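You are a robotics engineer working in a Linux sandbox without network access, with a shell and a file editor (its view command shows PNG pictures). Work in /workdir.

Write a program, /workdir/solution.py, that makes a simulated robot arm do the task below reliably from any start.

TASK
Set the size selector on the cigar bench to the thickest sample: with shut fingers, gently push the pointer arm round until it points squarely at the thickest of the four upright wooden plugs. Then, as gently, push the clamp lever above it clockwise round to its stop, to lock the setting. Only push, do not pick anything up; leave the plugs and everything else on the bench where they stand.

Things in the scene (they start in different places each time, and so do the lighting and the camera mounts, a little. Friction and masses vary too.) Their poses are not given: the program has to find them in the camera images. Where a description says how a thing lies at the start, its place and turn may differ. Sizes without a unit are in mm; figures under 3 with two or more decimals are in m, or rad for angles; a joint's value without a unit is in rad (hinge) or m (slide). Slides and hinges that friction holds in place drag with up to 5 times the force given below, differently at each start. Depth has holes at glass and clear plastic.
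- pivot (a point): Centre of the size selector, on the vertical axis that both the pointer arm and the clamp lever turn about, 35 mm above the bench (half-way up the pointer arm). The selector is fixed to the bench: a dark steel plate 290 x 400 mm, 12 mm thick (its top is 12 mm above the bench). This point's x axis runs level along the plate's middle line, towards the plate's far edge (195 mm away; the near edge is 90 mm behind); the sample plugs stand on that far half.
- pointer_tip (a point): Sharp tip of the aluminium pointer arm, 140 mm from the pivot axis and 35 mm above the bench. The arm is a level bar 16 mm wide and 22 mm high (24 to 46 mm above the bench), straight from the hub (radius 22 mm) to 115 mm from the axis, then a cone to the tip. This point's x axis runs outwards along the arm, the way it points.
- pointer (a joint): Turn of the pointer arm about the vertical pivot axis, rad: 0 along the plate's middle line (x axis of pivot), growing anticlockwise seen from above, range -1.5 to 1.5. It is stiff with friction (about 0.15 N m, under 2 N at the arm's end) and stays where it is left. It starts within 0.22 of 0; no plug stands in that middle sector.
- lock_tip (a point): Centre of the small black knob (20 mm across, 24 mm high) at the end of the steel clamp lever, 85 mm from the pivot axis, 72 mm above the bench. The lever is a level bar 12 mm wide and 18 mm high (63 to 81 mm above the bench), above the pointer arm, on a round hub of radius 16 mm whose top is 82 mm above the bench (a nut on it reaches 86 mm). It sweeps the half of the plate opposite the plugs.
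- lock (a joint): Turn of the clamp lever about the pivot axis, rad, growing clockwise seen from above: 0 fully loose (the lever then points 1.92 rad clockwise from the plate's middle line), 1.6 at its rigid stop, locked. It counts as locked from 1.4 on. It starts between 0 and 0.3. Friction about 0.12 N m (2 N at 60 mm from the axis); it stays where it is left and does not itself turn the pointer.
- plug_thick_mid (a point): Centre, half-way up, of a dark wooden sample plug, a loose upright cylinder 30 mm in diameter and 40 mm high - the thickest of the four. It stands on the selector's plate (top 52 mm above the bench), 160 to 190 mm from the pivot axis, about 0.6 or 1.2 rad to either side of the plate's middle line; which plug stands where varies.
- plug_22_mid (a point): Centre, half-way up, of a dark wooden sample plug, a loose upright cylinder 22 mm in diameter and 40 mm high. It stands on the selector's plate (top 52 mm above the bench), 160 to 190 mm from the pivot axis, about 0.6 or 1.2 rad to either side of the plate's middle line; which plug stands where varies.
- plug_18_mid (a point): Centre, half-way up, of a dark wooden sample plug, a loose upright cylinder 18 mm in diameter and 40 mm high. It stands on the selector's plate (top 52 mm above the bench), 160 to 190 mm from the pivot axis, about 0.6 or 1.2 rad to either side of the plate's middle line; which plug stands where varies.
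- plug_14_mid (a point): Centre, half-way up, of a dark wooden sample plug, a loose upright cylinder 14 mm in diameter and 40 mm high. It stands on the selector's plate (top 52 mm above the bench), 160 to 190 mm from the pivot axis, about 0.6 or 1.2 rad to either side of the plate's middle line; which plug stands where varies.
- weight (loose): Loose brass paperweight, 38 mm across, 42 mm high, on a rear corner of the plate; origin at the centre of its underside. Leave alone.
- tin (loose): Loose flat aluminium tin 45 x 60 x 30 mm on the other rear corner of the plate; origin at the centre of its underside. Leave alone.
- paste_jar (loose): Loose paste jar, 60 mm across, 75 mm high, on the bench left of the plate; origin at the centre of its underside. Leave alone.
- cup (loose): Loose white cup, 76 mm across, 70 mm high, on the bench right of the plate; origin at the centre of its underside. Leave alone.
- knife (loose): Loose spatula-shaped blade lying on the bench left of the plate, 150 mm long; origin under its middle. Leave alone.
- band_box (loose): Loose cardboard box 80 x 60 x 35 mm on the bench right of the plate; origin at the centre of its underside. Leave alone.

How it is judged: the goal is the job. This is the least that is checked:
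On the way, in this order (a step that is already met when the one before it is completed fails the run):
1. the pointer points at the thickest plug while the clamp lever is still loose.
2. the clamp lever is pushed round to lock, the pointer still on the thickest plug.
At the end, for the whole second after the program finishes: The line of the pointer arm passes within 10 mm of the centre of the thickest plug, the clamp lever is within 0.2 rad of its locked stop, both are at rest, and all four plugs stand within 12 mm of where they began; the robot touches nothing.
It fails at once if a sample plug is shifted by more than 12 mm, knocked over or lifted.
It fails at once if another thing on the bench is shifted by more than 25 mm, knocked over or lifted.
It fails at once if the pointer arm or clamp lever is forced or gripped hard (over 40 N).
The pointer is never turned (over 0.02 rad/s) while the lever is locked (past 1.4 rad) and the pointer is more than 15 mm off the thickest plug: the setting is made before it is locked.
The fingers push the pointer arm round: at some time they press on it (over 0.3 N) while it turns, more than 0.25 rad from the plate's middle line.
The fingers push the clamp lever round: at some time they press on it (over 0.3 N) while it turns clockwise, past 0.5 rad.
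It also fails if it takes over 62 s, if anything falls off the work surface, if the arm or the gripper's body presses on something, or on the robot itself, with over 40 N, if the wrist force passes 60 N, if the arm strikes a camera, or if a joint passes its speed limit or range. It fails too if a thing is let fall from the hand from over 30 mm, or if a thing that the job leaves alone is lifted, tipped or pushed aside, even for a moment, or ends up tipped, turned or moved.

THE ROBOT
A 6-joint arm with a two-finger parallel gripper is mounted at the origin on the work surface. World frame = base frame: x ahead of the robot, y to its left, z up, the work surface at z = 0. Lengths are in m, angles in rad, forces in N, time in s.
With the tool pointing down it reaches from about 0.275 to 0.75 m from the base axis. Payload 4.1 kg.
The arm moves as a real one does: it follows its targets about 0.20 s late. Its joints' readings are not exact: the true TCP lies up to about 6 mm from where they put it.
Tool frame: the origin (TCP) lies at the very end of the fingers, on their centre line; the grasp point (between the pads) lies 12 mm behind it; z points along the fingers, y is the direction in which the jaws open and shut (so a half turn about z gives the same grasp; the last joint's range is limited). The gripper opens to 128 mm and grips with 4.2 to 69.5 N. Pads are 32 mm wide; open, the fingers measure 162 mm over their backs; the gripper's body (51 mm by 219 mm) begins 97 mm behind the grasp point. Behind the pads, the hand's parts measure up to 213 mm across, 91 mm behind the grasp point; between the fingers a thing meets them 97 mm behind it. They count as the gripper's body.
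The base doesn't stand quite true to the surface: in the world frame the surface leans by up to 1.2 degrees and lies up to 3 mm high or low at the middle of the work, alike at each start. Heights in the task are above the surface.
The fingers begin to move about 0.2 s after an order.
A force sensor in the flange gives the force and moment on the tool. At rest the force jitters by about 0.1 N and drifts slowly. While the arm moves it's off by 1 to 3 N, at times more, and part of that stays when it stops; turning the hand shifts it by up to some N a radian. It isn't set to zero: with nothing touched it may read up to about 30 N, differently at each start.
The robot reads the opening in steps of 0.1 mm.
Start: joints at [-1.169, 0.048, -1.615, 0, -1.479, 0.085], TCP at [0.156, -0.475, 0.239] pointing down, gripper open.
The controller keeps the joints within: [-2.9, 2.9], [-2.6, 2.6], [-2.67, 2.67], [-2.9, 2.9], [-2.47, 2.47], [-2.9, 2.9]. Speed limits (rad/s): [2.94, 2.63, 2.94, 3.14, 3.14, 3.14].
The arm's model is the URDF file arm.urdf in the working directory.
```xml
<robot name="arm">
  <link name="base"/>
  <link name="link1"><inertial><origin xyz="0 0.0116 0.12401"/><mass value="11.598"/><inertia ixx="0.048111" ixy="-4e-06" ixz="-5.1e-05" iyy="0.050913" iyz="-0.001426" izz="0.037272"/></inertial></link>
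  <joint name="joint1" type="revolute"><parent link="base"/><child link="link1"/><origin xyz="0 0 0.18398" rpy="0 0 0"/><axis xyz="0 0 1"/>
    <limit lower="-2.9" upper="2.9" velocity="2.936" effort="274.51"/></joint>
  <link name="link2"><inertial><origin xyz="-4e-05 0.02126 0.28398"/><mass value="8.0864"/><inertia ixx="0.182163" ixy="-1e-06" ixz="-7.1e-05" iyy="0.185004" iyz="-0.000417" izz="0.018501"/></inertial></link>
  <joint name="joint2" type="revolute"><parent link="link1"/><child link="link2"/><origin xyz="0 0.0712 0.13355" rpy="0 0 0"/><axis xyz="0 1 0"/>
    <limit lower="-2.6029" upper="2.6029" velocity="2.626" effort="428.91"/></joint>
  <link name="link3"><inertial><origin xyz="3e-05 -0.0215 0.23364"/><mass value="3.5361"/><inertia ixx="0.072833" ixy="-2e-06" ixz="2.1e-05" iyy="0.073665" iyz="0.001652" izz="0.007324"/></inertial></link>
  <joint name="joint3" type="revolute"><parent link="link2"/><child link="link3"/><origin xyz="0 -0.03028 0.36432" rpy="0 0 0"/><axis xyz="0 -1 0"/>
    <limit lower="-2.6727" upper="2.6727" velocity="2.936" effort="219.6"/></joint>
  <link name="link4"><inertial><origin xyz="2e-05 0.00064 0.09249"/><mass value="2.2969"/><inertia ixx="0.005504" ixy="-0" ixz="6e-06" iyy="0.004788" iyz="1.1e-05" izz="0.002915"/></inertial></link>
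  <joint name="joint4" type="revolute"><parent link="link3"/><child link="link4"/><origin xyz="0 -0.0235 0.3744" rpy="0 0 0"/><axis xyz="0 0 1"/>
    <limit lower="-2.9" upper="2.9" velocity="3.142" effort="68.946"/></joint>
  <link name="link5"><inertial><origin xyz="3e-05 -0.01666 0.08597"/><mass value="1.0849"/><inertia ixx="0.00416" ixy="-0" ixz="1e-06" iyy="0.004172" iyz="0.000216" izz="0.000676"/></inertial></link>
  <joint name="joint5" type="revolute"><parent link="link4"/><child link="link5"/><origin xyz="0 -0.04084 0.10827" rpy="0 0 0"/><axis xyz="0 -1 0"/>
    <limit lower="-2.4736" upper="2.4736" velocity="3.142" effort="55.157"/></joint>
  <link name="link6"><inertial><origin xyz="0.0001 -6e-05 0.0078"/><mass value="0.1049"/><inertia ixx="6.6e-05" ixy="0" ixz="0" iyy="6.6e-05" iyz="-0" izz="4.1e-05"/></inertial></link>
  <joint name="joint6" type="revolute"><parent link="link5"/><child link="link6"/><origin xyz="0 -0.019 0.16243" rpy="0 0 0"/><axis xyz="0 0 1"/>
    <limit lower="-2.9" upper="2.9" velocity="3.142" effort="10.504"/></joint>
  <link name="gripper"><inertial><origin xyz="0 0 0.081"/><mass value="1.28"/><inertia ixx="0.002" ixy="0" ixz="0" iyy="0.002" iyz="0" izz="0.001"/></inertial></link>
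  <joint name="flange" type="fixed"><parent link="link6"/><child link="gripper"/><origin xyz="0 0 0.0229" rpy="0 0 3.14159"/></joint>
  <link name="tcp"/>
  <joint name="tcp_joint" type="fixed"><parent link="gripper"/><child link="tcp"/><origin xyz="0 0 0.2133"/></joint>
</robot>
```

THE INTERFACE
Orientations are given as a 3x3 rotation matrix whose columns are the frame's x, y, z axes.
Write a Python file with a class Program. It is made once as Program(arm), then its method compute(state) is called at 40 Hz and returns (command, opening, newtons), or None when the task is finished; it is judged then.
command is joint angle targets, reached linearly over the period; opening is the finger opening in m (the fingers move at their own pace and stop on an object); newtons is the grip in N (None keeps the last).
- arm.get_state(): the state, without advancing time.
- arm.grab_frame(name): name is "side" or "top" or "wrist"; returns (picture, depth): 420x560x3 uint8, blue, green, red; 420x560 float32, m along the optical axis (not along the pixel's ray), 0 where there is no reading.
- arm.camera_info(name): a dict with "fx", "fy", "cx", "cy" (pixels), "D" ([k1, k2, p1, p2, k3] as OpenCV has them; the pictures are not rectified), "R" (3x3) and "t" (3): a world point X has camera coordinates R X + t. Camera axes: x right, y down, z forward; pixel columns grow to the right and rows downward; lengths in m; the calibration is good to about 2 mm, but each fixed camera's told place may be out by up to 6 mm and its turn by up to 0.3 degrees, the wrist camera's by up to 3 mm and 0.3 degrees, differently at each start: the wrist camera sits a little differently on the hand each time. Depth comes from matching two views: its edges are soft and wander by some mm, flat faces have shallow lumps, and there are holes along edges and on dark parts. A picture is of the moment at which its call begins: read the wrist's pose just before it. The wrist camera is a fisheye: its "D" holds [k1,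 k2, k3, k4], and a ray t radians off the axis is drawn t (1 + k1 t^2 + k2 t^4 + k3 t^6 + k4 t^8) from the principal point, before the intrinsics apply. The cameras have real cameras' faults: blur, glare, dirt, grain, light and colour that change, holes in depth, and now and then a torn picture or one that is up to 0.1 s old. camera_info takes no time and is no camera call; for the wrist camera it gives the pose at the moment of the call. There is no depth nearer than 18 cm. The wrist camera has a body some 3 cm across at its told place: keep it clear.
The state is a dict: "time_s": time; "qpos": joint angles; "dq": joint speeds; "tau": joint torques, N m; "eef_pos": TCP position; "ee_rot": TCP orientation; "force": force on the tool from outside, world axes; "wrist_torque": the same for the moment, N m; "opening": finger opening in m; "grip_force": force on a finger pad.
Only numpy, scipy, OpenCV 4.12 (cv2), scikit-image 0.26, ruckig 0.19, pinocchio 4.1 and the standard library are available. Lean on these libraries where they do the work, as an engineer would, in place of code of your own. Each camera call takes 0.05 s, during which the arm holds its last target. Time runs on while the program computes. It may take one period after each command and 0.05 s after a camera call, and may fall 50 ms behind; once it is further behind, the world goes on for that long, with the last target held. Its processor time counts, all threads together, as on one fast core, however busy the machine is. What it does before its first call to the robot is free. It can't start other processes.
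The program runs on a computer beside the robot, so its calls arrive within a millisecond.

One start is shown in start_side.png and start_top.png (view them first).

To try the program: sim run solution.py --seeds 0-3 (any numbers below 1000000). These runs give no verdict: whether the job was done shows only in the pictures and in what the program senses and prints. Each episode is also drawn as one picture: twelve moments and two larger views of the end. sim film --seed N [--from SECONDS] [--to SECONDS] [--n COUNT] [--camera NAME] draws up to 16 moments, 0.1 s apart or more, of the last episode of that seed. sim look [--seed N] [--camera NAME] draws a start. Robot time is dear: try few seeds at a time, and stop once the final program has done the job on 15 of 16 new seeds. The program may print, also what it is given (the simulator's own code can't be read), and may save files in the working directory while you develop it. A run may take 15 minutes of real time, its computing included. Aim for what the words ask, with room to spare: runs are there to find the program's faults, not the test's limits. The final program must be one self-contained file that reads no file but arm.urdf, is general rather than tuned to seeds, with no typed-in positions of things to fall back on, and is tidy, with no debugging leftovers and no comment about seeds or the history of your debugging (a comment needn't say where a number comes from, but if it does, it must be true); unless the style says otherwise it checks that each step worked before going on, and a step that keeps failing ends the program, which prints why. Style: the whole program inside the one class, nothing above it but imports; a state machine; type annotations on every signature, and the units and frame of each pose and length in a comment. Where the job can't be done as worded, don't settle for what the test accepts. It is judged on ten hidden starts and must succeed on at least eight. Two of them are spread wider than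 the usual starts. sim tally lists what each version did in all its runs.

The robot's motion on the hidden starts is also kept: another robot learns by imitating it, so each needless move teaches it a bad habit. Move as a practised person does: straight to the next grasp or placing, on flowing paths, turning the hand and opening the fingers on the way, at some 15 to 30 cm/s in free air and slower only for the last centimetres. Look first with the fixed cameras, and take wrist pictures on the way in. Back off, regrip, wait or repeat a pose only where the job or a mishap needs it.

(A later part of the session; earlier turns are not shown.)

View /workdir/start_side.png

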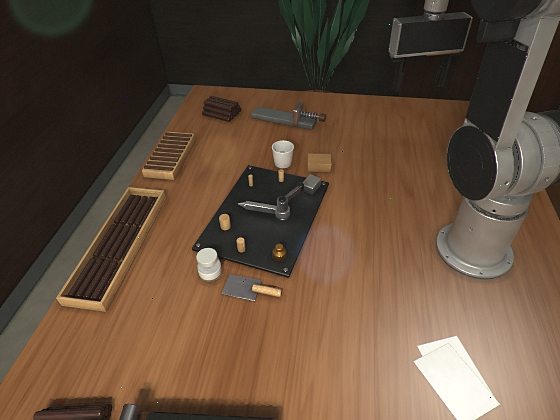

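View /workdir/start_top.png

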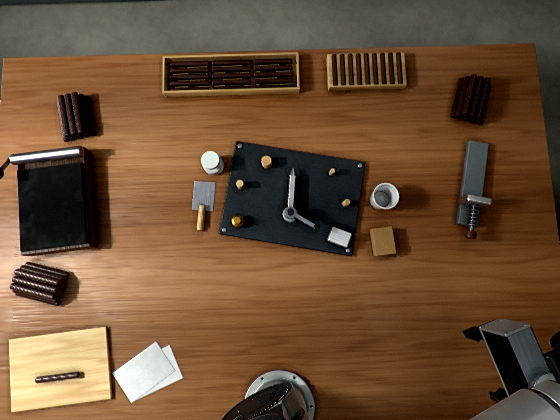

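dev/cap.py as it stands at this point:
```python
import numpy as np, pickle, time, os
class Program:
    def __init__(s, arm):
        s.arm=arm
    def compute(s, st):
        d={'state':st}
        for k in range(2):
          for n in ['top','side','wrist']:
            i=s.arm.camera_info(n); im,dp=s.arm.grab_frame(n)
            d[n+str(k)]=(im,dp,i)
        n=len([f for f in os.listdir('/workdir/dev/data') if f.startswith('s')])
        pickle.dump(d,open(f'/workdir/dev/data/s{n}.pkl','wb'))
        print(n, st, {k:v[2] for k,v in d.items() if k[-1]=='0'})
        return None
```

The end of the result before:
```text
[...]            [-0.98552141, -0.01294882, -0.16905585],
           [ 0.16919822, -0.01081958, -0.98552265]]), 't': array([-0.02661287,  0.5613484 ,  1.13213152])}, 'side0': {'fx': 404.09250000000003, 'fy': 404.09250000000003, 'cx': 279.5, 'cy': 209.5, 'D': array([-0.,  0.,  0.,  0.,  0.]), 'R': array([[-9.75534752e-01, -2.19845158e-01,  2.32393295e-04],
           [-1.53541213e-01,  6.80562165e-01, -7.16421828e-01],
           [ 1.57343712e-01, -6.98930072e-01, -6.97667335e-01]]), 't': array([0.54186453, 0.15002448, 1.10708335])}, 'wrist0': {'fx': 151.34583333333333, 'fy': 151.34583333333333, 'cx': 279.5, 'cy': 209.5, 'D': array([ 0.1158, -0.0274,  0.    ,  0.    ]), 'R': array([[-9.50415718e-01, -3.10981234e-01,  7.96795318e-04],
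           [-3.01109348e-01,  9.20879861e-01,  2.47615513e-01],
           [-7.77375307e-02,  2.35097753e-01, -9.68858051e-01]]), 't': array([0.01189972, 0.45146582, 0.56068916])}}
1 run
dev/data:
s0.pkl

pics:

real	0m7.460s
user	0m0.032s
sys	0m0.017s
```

```bash
cd /workdir; sed -i 's/^        print.*//' dev/cap.py; sim run dev/cap.py --seeds 1-11 | grep seed; cat > dev/v.py <<'E'
import pickle,numpy as np,cv2
rows=[]
for i in range(12):
    d=pickle.load(open(f'/workdir/dev/data/s{i}.pkl','rb'))
    rows.append(d['top0'][0])
cv2.imwrite('/tmp/a.png',np.vstack([np.hstack(rows[i:i+4]) for i in (0,4,8)]))
d=pickle.load(open(f'/workdir/dev/data/s0.pkl','rb'))
out=[]
for n in ['top0','side0','wrist0']:
    im,dp,i=d[n]
    v,u=np.mgrid[:420,:560]
    P=np.stack([(u-i['cx'])/i['fx']*dp,(v-i['cy'])/i['fy']*dp,dp],-1)
    W=(P-i['t'])@i['R']
    h=cv2.applyColorMap(np.clip((W[...,2]+.02)/.12*255,0,255).astype('u1'),cv2.COLORMAP_TURBO);h[dp==0]=0
    if n=='wrist0': out.append(cv2.resize(np.hstack([im,cv2.applyColorMap(np.clip(dp*400,0,255).astype('u1'),cv2.COLORMAP_TURBO)]),(1440,540)))
    else: out.append(cv2.resize(np.hstack([im[130:310,170:410],h[130:310,170:410]]),None,fx=3,fy=3,interpolation=cv2.INTER_NEAREST))
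cv2.imwrite('/tmp/b.png',np.vstack(out))
st=d['state'];i=d['wrist0'][2]
c=-i['R'].T@i['t'];print(st['ee_rot'].T@(c-st['eef_pos']), st['ee_rot'].T@i['R'].T)
for n in ['top0','side0']:
    i=d[n][2];print(-i['R'].T@i['t'])
E
python dev/v.py
```

View /tmp/a.png

View /tmp/b.png

```text
seed 1: ran (1.6 s)
seed 2: ran (1.6 s)
seed 3: ran (1.6 s)
seed 4: ran (1.6 s)
seed 5: ran (1.6 s)
seed 6: ran (1.6 s)
seed 7: ran (1.6 s)
seed 8: ran (1.6 s)
seed 9: ran (1.6 s)
seed 10: ran (1.6 s)
seed 11: ran (1.6 s)
[ 0.07649797 -0.01194549 -0.19376167] [[-5.69654540e-04 -9.69230830e-01 -2.46152947e-01]
 [ 9.99999557e-01 -7.36627497e-04  5.86252551e-04]
 [-7.49537076e-04 -2.46152504e-01  9.69230820e-01]]
[ 0.36195717 -0.0070911   1.21098257]
[0.37745002 0.79079915 0.87973078]
```

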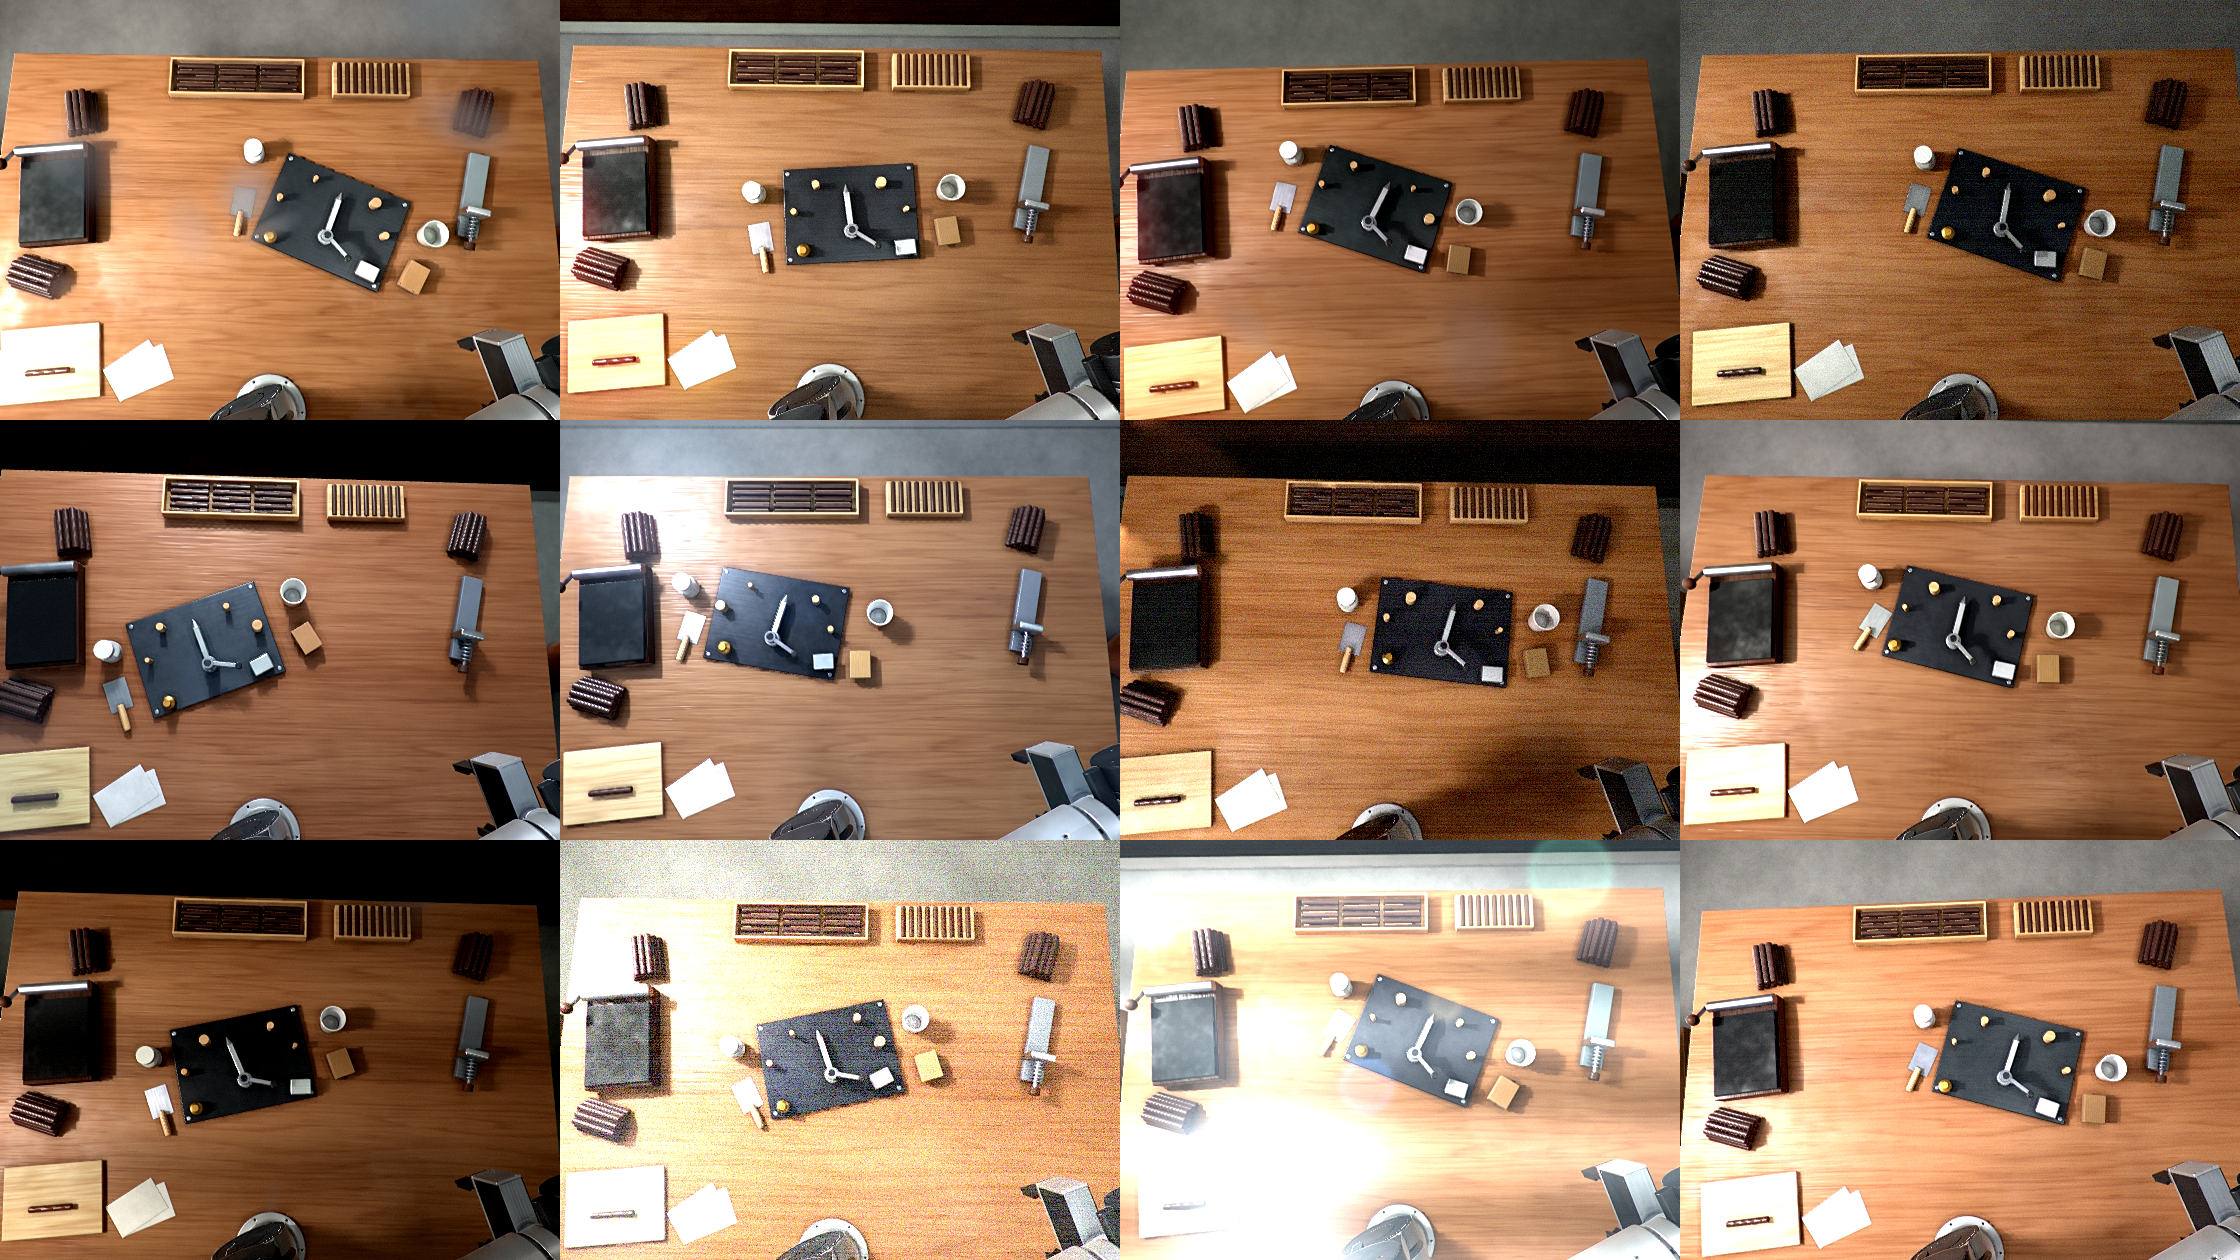

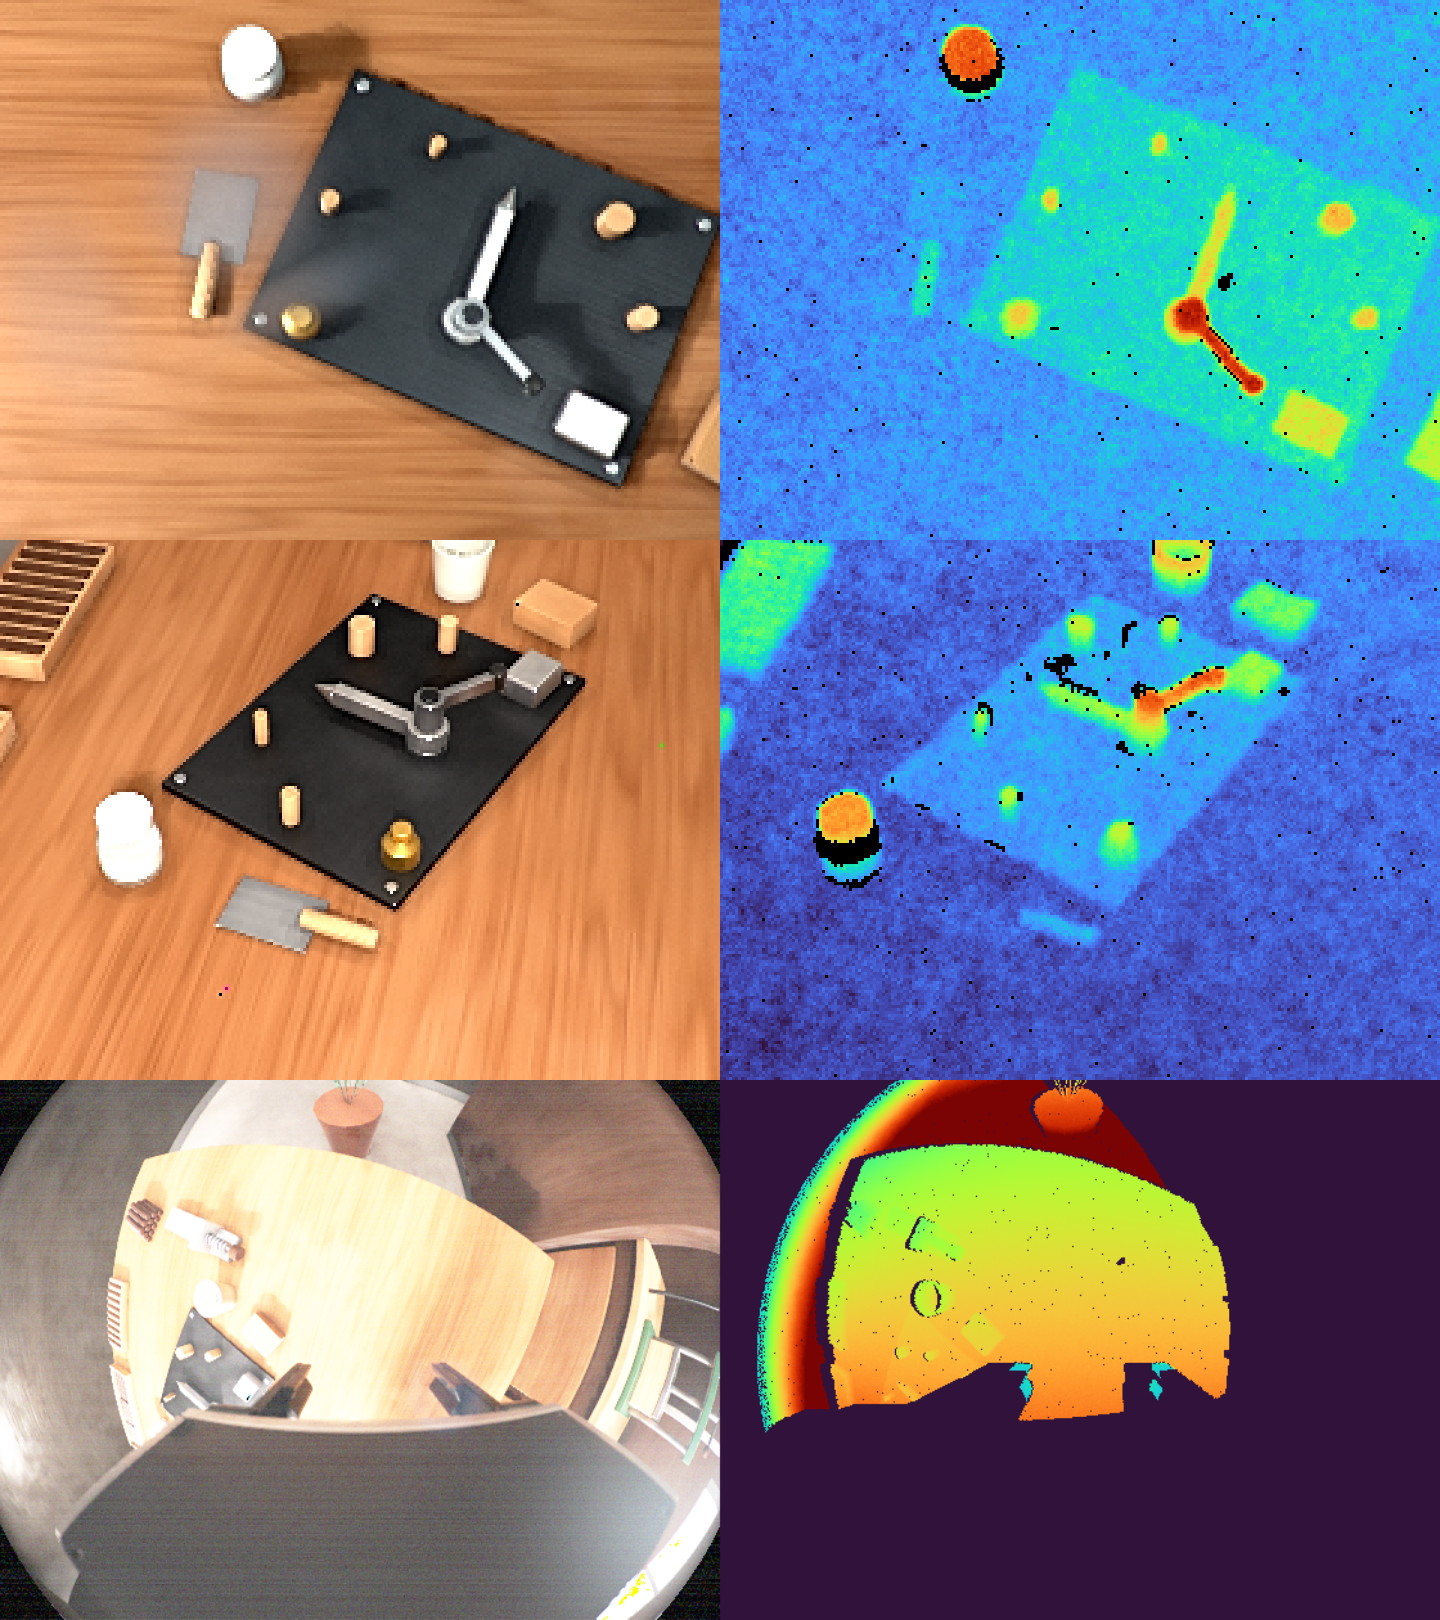

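```bash
cd /workdir; cat > dev/v2.py <<'E'
import pickle,numpy as np,cv2
for n in ['top0','side0']:
  out=[]
  for k in range(12):
    d=pickle.load(open(f'/workdir/dev/data/s{k}.pkl','rb'))
    im,dp,i=d[n]
    v,u=np.mgrid[:420,:560]
    P=np.stack([(u-i['cx'])/i['fx']*dp,(v-i['cy'])/i['fy']*dp,dp],-1)
    W=(P-i['t'])@i['R']
    m=(dp>0)&(abs(W[...,2])<.03)&(W[...,0]>.2)&(W[...,0]<.8)&(abs(W[...,1])<.5)
    Q=W[m];A=np.c_[Q[:,:2]-[.5,0],np.ones(len(Q))];g=np.ones(len(Q),bool)
    for t in (.01,.006,.005,.005,.005):
        c=np.linalg.lstsq(A[g],Q[g,2],rcond=None)[0];g=abs(A@c-Q[:,2])<t
    print(n,k,c.round(4),(A@c-Q[:,2])[g].std().round(4))
    H=W[...,2]-((W[...,0]-.5)*c[0]+W[...,1]*c[1]+c[2])
    h=cv2.applyColorMap(np.clip((H+.02)/.12*255,0,255).astype('u1'),cv2.COLORMAP_TURBO);h[dp==0]=0
    out.append(cv2.resize(np.hstack([im[130:330,110:420],h[130:330,110:420]]),None,fx=1.2,fy=1.2,interpolation=cv2.INTER_NEAREST))
  cv2.imwrite(f'/tmp/{n}.png',np.vstack([np.hstack(out[i:i+3]) for i in (0,3,6,9)]))
E
python dev/v2.py
```

View /tmp/top0.png

View /tmp/side0.png

```text
top0 0 [-0.0023 -0.0134  0.004 ] 0.0025
top0 1 [-0.0017 -0.0165  0.0032] 0.0025
top0 2 [-0.0007 -0.0108 -0.003 ] 0.0025
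top0 3 [ 0.0005 -0.0116  0.0032] 0.0024
top0 4 [-0.0007 -0.0074 -0.0027] 0.0025
top0 5 [ 0.0009 -0.0111 -0.0058] 0.0025
top0 6 [ 0.0024 -0.0158 -0.0007] 0.0025
top0 7 [ 0.004  -0.0128  0.0013] 0.0025
top0 8 [-0.0012 -0.013   0.003 ] 0.0025
top0 9 [ 0.0007 -0.0135  0.0008] 0.0025
top0 10 [-0.0016 -0.0124 -0.0008] 0.0025
top0 11 [-0.003  -0.0083 -0.0027] 0.0025
side0 0 [-0.0046 -0.0115 -0.0076] 0.0021
side0 1 [ 0.0004 -0.0169  0.0002] 0.0021
side0 2 [-0.0024 -0.0112 -0.0027] 0.0021
side0 3 [ 0.0041 -0.0115  0.0001] 0.0021
side0 4 [-0.0026 -0.0124  0.0006] 0.0022
side0 5 [ 0.0025 -0.0099  0.003 ] 0.0022
side0 6 [ 0.0033 -0.0138  0.0035] 0.0021
side0 7 [-0.0003 -0.0124  0.0029] 0.0021
side0 8 [-0.0016 -0.0152  0.0033] 0.0021
side0 9 [-0.003  -0.0089 -0.0079] 0.0022
side0 10 [ 0.002  -0.0119  0.0027] 0.0021
side0 11 [-0.0007 -0.0109 -0.0011] 0.0021
```

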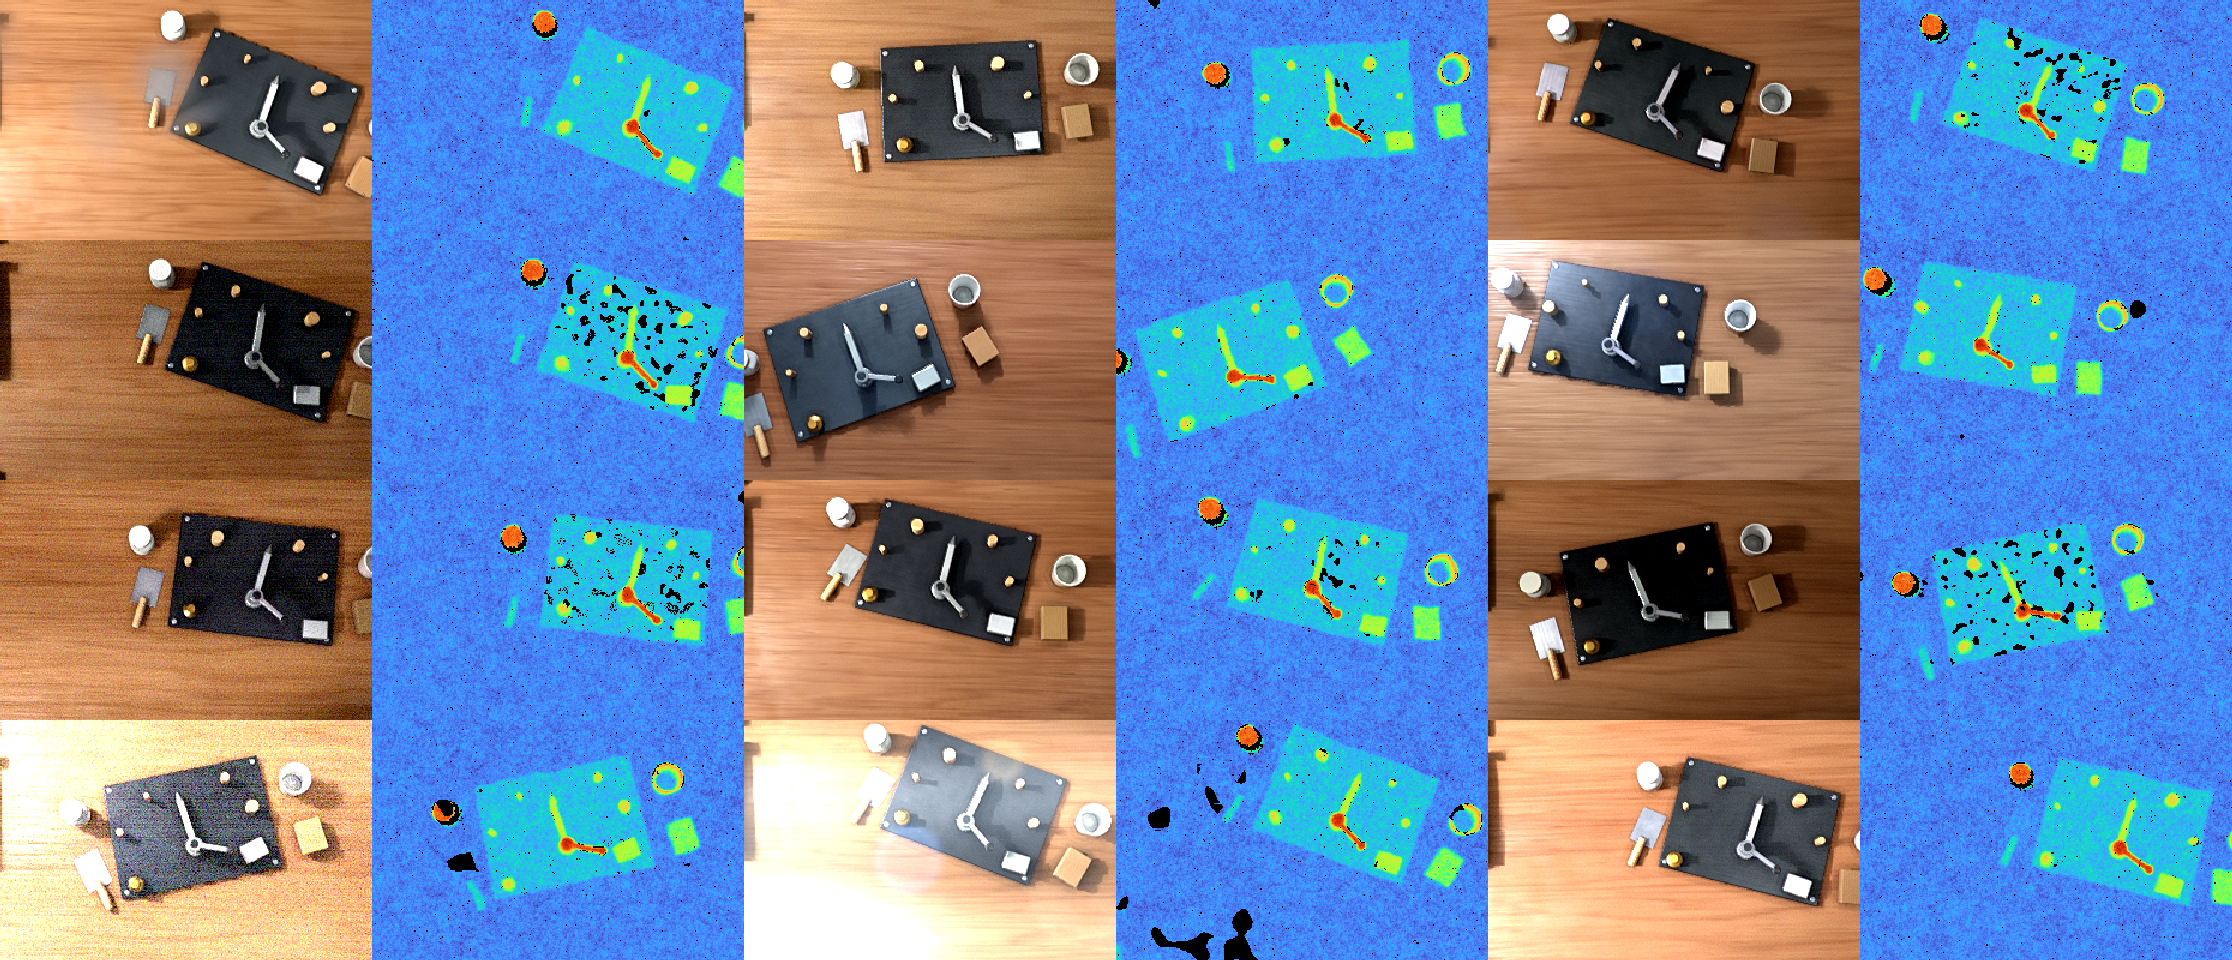

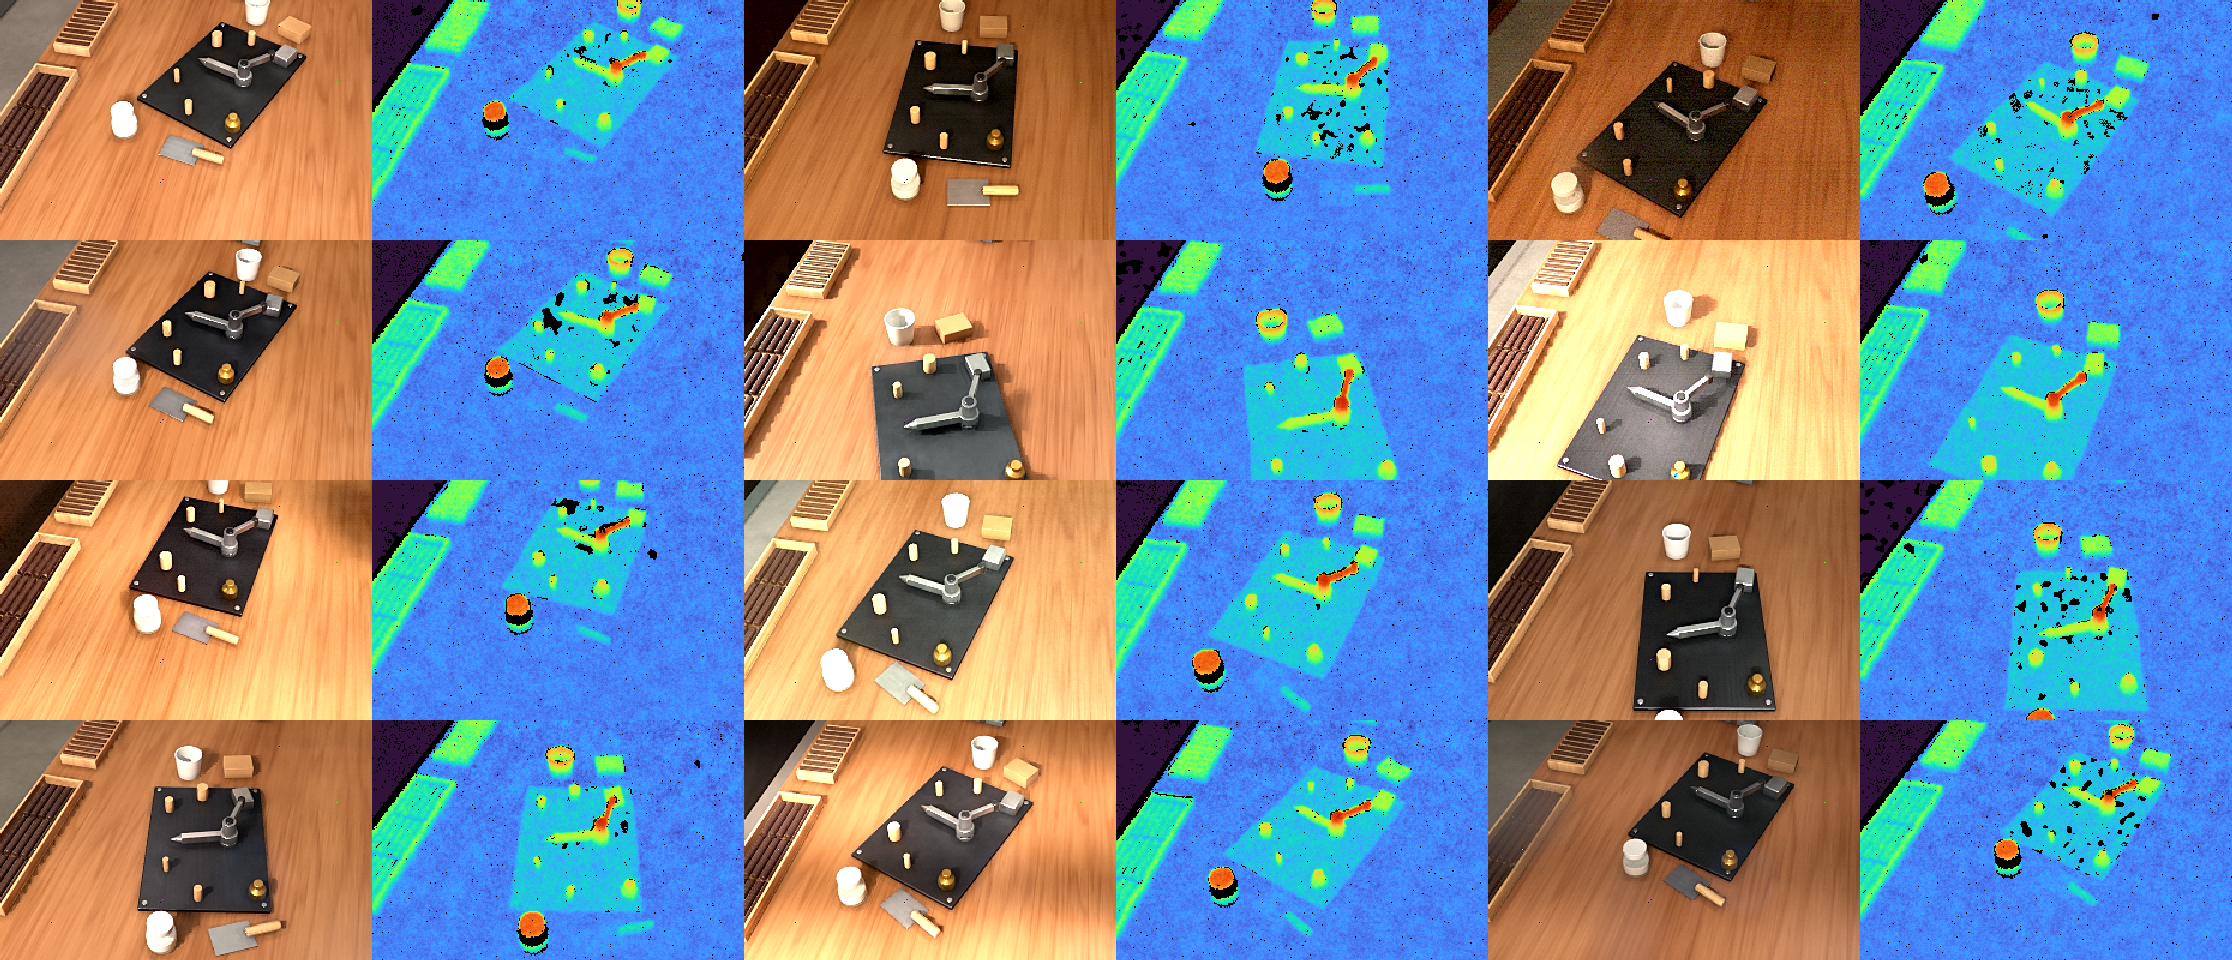

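```bash
cd /workdir; cat > dev/per.py <<'E'
import pickle,numpy as np,cv2,time
from scipy import ndimage, optimize
def rays(i,fish):
    v,u=np.mgrid[:420,:560].astype('f8')
    px=np.stack([u,v],-1).reshape(-1,1,2)
    K=np.array([[i['fx'],0,i['cx']],[0,i['fy'],i['cy']],[0,0,1]])
    xy=cv2.fisheye.undistortPoints(px,K,np.array(i['D'][:4])) if fish else cv2.undistortPoints(px,K,i['D'])
    return np.c_[xy[:,0],np.ones(len(xy))].reshape(420,560,3)
def cloud(dp,i,ry):
    m=dp>0
    return (ry[m]*dp[m,None]-i['t'])@i['R']
def plane(Q,tols=(.01,.006,.005,.005)):
    A=np.c_[Q[:,:2],np.ones(len(Q))];c=np.array([0,0,np.median(Q[:,2])])
    for t in (.02,)+tols:
        g=abs(A@c-Q[:,2])<t;c=np.linalg.lstsq(A[g],Q[g,2],rcond=None)[0]
    return c
def wrap(a): return (a+np.pi)%(2*np.pi)-np.pi
def survey(P):
    r=np.hypot(P[:,0],P[:,1]);P=P[(r>.17)&(r<1.0)&(P[:,0]>.1)&(abs(P[:,1])<.65)&(P[:,2]>-.03)&(P[:,2]<.12)]
    c=plane(P[::11])
    n=np.array([-c[0],-c[1],1]);n/=np.linalg.norm(n)
    h=(P[:,2]-P[:,:2]@c[:2]-c[2])*n[2]
    xy=P[:,:2]-h[:,None]*n[:2]
    cell=.005;lo=xy.min(0);ij=((xy-lo)/cell).astype(int);sh=ij.max(0)+1;fl=ij[:,0]*sh[1]+ij[:,1]
    cnt=lambda m:np.bincount(fl[m],minlength=sh.prod()).reshape(sh).astype('f4')
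    tall=cv2.GaussianBlur(cnt((h>.065)&(h<.1)),(0,0),2)
    pl=cv2.blur(cnt((h>.007)&(h<.018)),(33,33))/(cv2.blur(cnt(h<.018),(33,33))+1e-3)
    sc=tall*(pl>.8)
    p=lo+(np.array(np.unravel_index(sc.argmax(),sh))+.5)*cell
    m=np.linalg.norm(xy-p,axis=1)<.34;xy=xy[m];h=h[m]
    for _ in range(5):
        m=(h>.065)&(np.linalg.norm(xy-p,axis=1)<.02);p=xy[m].mean(0)
    d=xy-p;r=np.hypot(*d.T);a=np.arctan2(d[:,1],d[:,0])
    def bar(m):
        H=np.histogram(a[m],72,(-np.pi,np.pi))[0];H=ndimage.uniform_filter1d(H*1.,3,mode='wrap');b=-np.pi+(H.argmax()+.5)*np.pi/36
        for _ in range(2):
            k=m&(abs(wrap(a-b))<.5)&(abs(r*np.sin(a-b))<.016);b=np.arctan2(*d[k].sum(0)[::-1])
        return b
    ptr=bar((h>.03)&(h<.056)&(r>.05)&(r<.115)&(d[:,0]>0));lev=bar((h>.06)&(r>.035)&(r<.095))
    low=h<.02;D=d[low][::2];on=np.clip(h[low][::2]/.012,0,1)
    def res(x):
        cs,sn=np.cos(x[2]),np.sin(x[2]);E=D-x[:2];u=E@[cs,sn];v=E@[-sn,cs]
        sd=np.maximum(abs(u-.055)-.145,abs(v)-.2)
        return np.clip(.5-sd/.01,0,1)-on
    ys=ptr+np.arange(-.4,.41,.04);y=ys[np.argmin([(res(np.array([0,0,y]))**2).sum() for y in ys])]
    x=optimize.least_squares(res,[0,0,y],x_scale=[.01,.01,.05],max_nfev=8).x
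    yaw=x[2];pl=[]
    for s in (-1.2,-.6,.6,1.2):
        m=(abs(wrap(a-yaw-s))<.28)&(r>.143)&(r<.215)&(h>.022)&(h<.065)
        q=np.median(d[m],0) if m.sum() else np.zeros(2)
        for _ in range(3):
            k=m&(np.linalg.norm(d-q,axis=1)<.022)
            if k.sum(): q=np.average(d[k],0,h[k]-.02)
        pl.append((q,(h[k]-.012).sum(),np.sqrt(((d[k]-q)**2).sum(1).mean())))
    return dict(p=p,c=c,yaw=yaw,off=x[:2],ptr=ptr,lev=lev,pl=pl)
if __name__=='__main__':
  np.set_printoptions(precision=3,suppress=True,linewidth=200)
  for k in range(12):
    d=pickle.load(open(f'/workdir/dev/data/s{k}.pkl','rb'))
    for n in ['top0','top1','side0']:
        im,dp,i=d[n];ry=rays(i,False);t=time.process_time();s=survey(cloud(dp,i,ry));t=time.process_time()-t
        cs,sn=np.cos(s['yaw']),np.sin(s['yaw'])
        print(k,n.ljust(5),(s['p']*1e3).round(1),(np.array([[cs,sn],[-sn,cs]])@s['off']*1e3).round(1),np.array([s['yaw'],s['ptr']-s['yaw'],wrap(s['yaw']-1.92-s['lev'])]),np.array([np.arctan2(*q[0][::-1])-s['yaw'] for q in s['pl']]),np.array([np.hypot(*q[0]) for q in s['pl']]),np.array([q[1] for q in s['pl']]).round(2),round(t,2))
E
OMP_NUM_THREADS=1 python dev/per.py
```

```text
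0 top0  [ 484.3 -152.9] [ 2.2 -0.2] [-0.39   0.043  0.097] [-1.156 -0.577  0.537  1.239] [0.171 0.177 0.176 0.176] [1.67 3.52 1.07 1.3 ] 0.15
0 top1  [ 482.3 -152.3] [ 4.5 -0.1] [-0.395  0.064  0.064] [-1.134 -0.569  0.543  1.228] [0.172 0.179 0.179 0.177] [1.68 3.3  1.   1.14] 0.15
0 side0 [ 483.2 -146.9] [ 6.7 -7.4] [-0.385  0.004  0.006] [-1.158 -0.588  0.496  1.207] [0.177 0.183 0.177 0.173] [1.29 2.28 0.91 1.49] 0.09
1 top0  [480.2 -63.7] [0.9 1.3] [0.068 0.093 0.251] [-1.244 -0.591  0.613  1.195] [0.17  0.165 0.176 0.181] [0.82 3.45 1.77 1.39] 0.15
1 top1  [479.7 -63.1] [1.2 0.7] [0.067 0.09  0.247] [-1.243 -0.59   0.616  1.199] [0.173 0.167 0.176 0.179] [0.7  3.15 1.95 1.48] 0.13
1 side0 [482.6 -51.3] [ 1.5 -7.8] [0.067 0.059 0.195] [-1.243 -0.595  0.59   1.189] [0.179 0.168 0.17  0.174] [1.03 2.88 2.15 1.95] 0.11
2 top0  [540.4  58.4] [3.1 4. ] [-0.337 -0.092  0.127] [-1.171 -0.562  0.577  1.18 ] [0.175 0.17  0.182 0.185] [3.15 0.73 1.66 1.24] 0.14
2 top1  [540.5  58.4] [3.2 3.8] [-0.334 -0.1    0.11 ] [-1.173 -0.571  0.568  1.178] [0.176 0.169 0.185 0.186] [2.79 1.01 1.55 1.42] 0.14
2 side0 [543.6  67.4] [ 5.9 -7.5] [-0.331 -0.175  0.064] [-1.193 -0.611  0.543  1.163] [0.179 0.173 0.178 0.181] [3.19 0.87 2.25 2.01] 0.13
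3 top0  [ 498.2 -113.4] [2.8 1.7] [-0.323  0.168  0.123] [-1.163 -0.631  0.566  1.163] [0.171 0.171 0.175 0.179] [0.97 3.9  1.78 1.33] 0.14
3 top1  [ 499.1 -112.5] [1.7 1.4] [-0.322  0.154  0.133] [-1.17  -0.639  0.568  1.167] [0.173 0.171 0.174 0.181] [1.04 3.52 2.02 1.15] 0.11
3 side0 [ 501.1 -101.7] [ 6.  -6.7] [-0.325  0.13   0.066] [-1.164 -0.639  0.549  1.164] [0.177 0.172 0.174 0.172] [0.57 2.42 1.87 1.85] 0.11
4 top0  [462.7 166.7] [2.  2.3] [0.355 0.042 0.065] [-1.209 -0.577  0.593  1.175] [0.171 0.173 0.179 0.175] [3.57 1.65 2.   1.04] 0.15
4 top1  [463.4 166.8] [1.4 1.9] [0.355 0.063 0.058] [-1.214 -0.578  0.597  1.176] [0.172 0.173 0.179 0.176] [3.42 1.53 2.21 1.03] 0.15
4 side0 [464.  167.6] [-0.6 -6.8] [0.358 0.009 0.04 ] [-1.211 -0.613  0.58   1.161] [0.176 0.174 0.176 0.169] [3.52 1.61 3.31 1.63] 0.14
5 top0  [529.9 167.6] [4.4 3.5] [-0.176 -0.087  0.064] [-1.224 -0.64   0.571  1.166] [0.174 0.175 0.177 0.187] [1.17 2.09 0.92 3.14] 0.14
5 top1  [530.9 165.1] [3.1 6.1] [-0.175 -0.063  0.096] [-1.235 -0.632  0.582  1.168] [0.171 0.172 0.178 0.189] [1.17 2.06 0.77 3.26] 0.13
5 side0 [530.9 177. ] [ 4.6 -6.4] [-0.168 -0.135  0.046] [-1.232 -0.662  0.533  1.167] [0.175 0.175 0.176 0.183] [1.58 2.14 1.47 5.64] 0.15
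6 top0  [ 527.1 -150.4] [ 1.5 -0.1] [-0.102 -0.19   0.237] [-1.134 -0.584  0.652  1.17 ] [0.177 0.173 0.17  0.182] [0.98 1.95 3.3  1.4 ] 0.14
6 top1  [ 527.  -150.5] [ 2.  -1.5] [-0.099 -0.181  0.228] [-1.141 -0.592  0.649  1.165] [0.179 0.175 0.17  0.182] [0.94 1.65 3.63 1.32] 0.14
6 side0 [ 527.8 -134.5] [  1.2 -11.9] [-0.096 -0.273  0.213] [-1.177 -0.634  0.634  1.148] [0.185 0.173 0.166 0.176] [0.77 1.76 3.1  1.66] 0.12
7 top0  [530.6  13.9] [4.  2.4] [-0.219  0.037  0.236] [-1.176 -0.538  0.6    1.203] [0.166 0.177 0.173 0.177] [1.22 1.85 2.7  0.87] 0.14
7 top1  [530.3  14.3] [4.1 2.3] [-0.217  0.03   0.22 ] [-1.184 -0.533  0.585  1.187] [0.167 0.178 0.174 0.177] [1.36 2.06 2.93 0.81] 0.15
7 side0 [533.6  26.2] [ 5.6 -5.5] [-0.216  0.009  0.219] [-1.181 -0.554  0.59   1.168] [0.174 0.178 0.172 0.173] [1.36 1.94 3.4  1.47] 0.1
8 top0  [470.3  76.7] [2.2 3.7] [0.226 0.258 0.013] [-1.145 -0.608  0.614  1.24 ] [0.175 0.175 0.171 0.183] [0.83 1.75 3.92 1.43] 0.13
8 top1  [469.9  77.5] [2.5 2.8] [0.23  0.25  0.021] [-1.148 -0.613  0.605  1.24 ] [0.177 0.175 0.172 0.181] [0.73 1.89 3.65 1.24] 0.14
8 side0 [470.4  88.5] [-3.  -9.8] [0.228 0.171 0.038] [-1.208 -0.669  0.59   1.239] [0.187 0.179 0.164 0.173] [1.06 2.08 4.75 2.1 ] 0.13
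9 top0  [506.1  11.3] [2.4 2.6] [0.223 0.169 0.044] [-1.162 -0.606  0.569  1.187] [0.166 0.184 0.172 0.188] [3.55 1.89 0.87 1.17] 0.16
9 top1  [505.5  11.6] [3.1 2.2] [0.221 0.154 0.018] [-1.167 -0.61   0.571  1.195] [0.166 0.184 0.173 0.187] [3.39 1.88 0.64 1.32] 0.15
9 side0 [501.5  25.3] [ 0.  -8.5] [ 0.228  0.08  -0.014] [-1.177 -0.638  0.521  1.18 ] [0.171 0.185 0.167 0.178] [2.44 1.84 1.21 1.82] 0.13
10 top0  [522.6 -45.2] [ 2. -0.] [-0.37  -0.069  0.13 ] [-1.215 -0.582  0.602  1.194] [0.165 0.165 0.171 0.17 ] [1.71 1.07 3.01 0.94] 0.13
10 top1  [522.7 -45.1] [2.4 0. ] [-0.372 -0.063  0.135] [-1.216 -0.579  0.599  1.197] [0.165 0.166 0.173 0.17 ] [1.95 1.19 3.59 0.78] 0.14
10 side0 [536.9 -35.8] [ 5.5 -8.2] [-0.378 -0.094  0.071] [-1.205 -0.593  0.593  1.17 ] [0.173 0.172 0.173 0.163] [1.49 1.03 3.38 1.18] 0.13
11 top0  [ 479. -122.] [1.8 2.3] [-0.275 -0.049  0.062] [-1.209 -0.585  0.565  1.189] [0.179 0.178 0.18  0.184] [1.37 4.09 2.1  0.81] 0.14
11 top1  [ 478.5 -120.9] [2.5 0.8] [-0.274 -0.052  0.038] [-1.216 -0.584  0.55   1.167] [0.179 0.18  0.181 0.183] [1.24 4.04 2.07 0.79] 0.13
11 side0 [ 483.5 -107.8] [ 5.6 -8.6] [-0.28  -0.088 -0.031] [-1.203 -0.582  0.54   1.146] [0.188 0.184 0.177 0.176] [1.31 2.63 1.74 1.1 ] 0.11
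```

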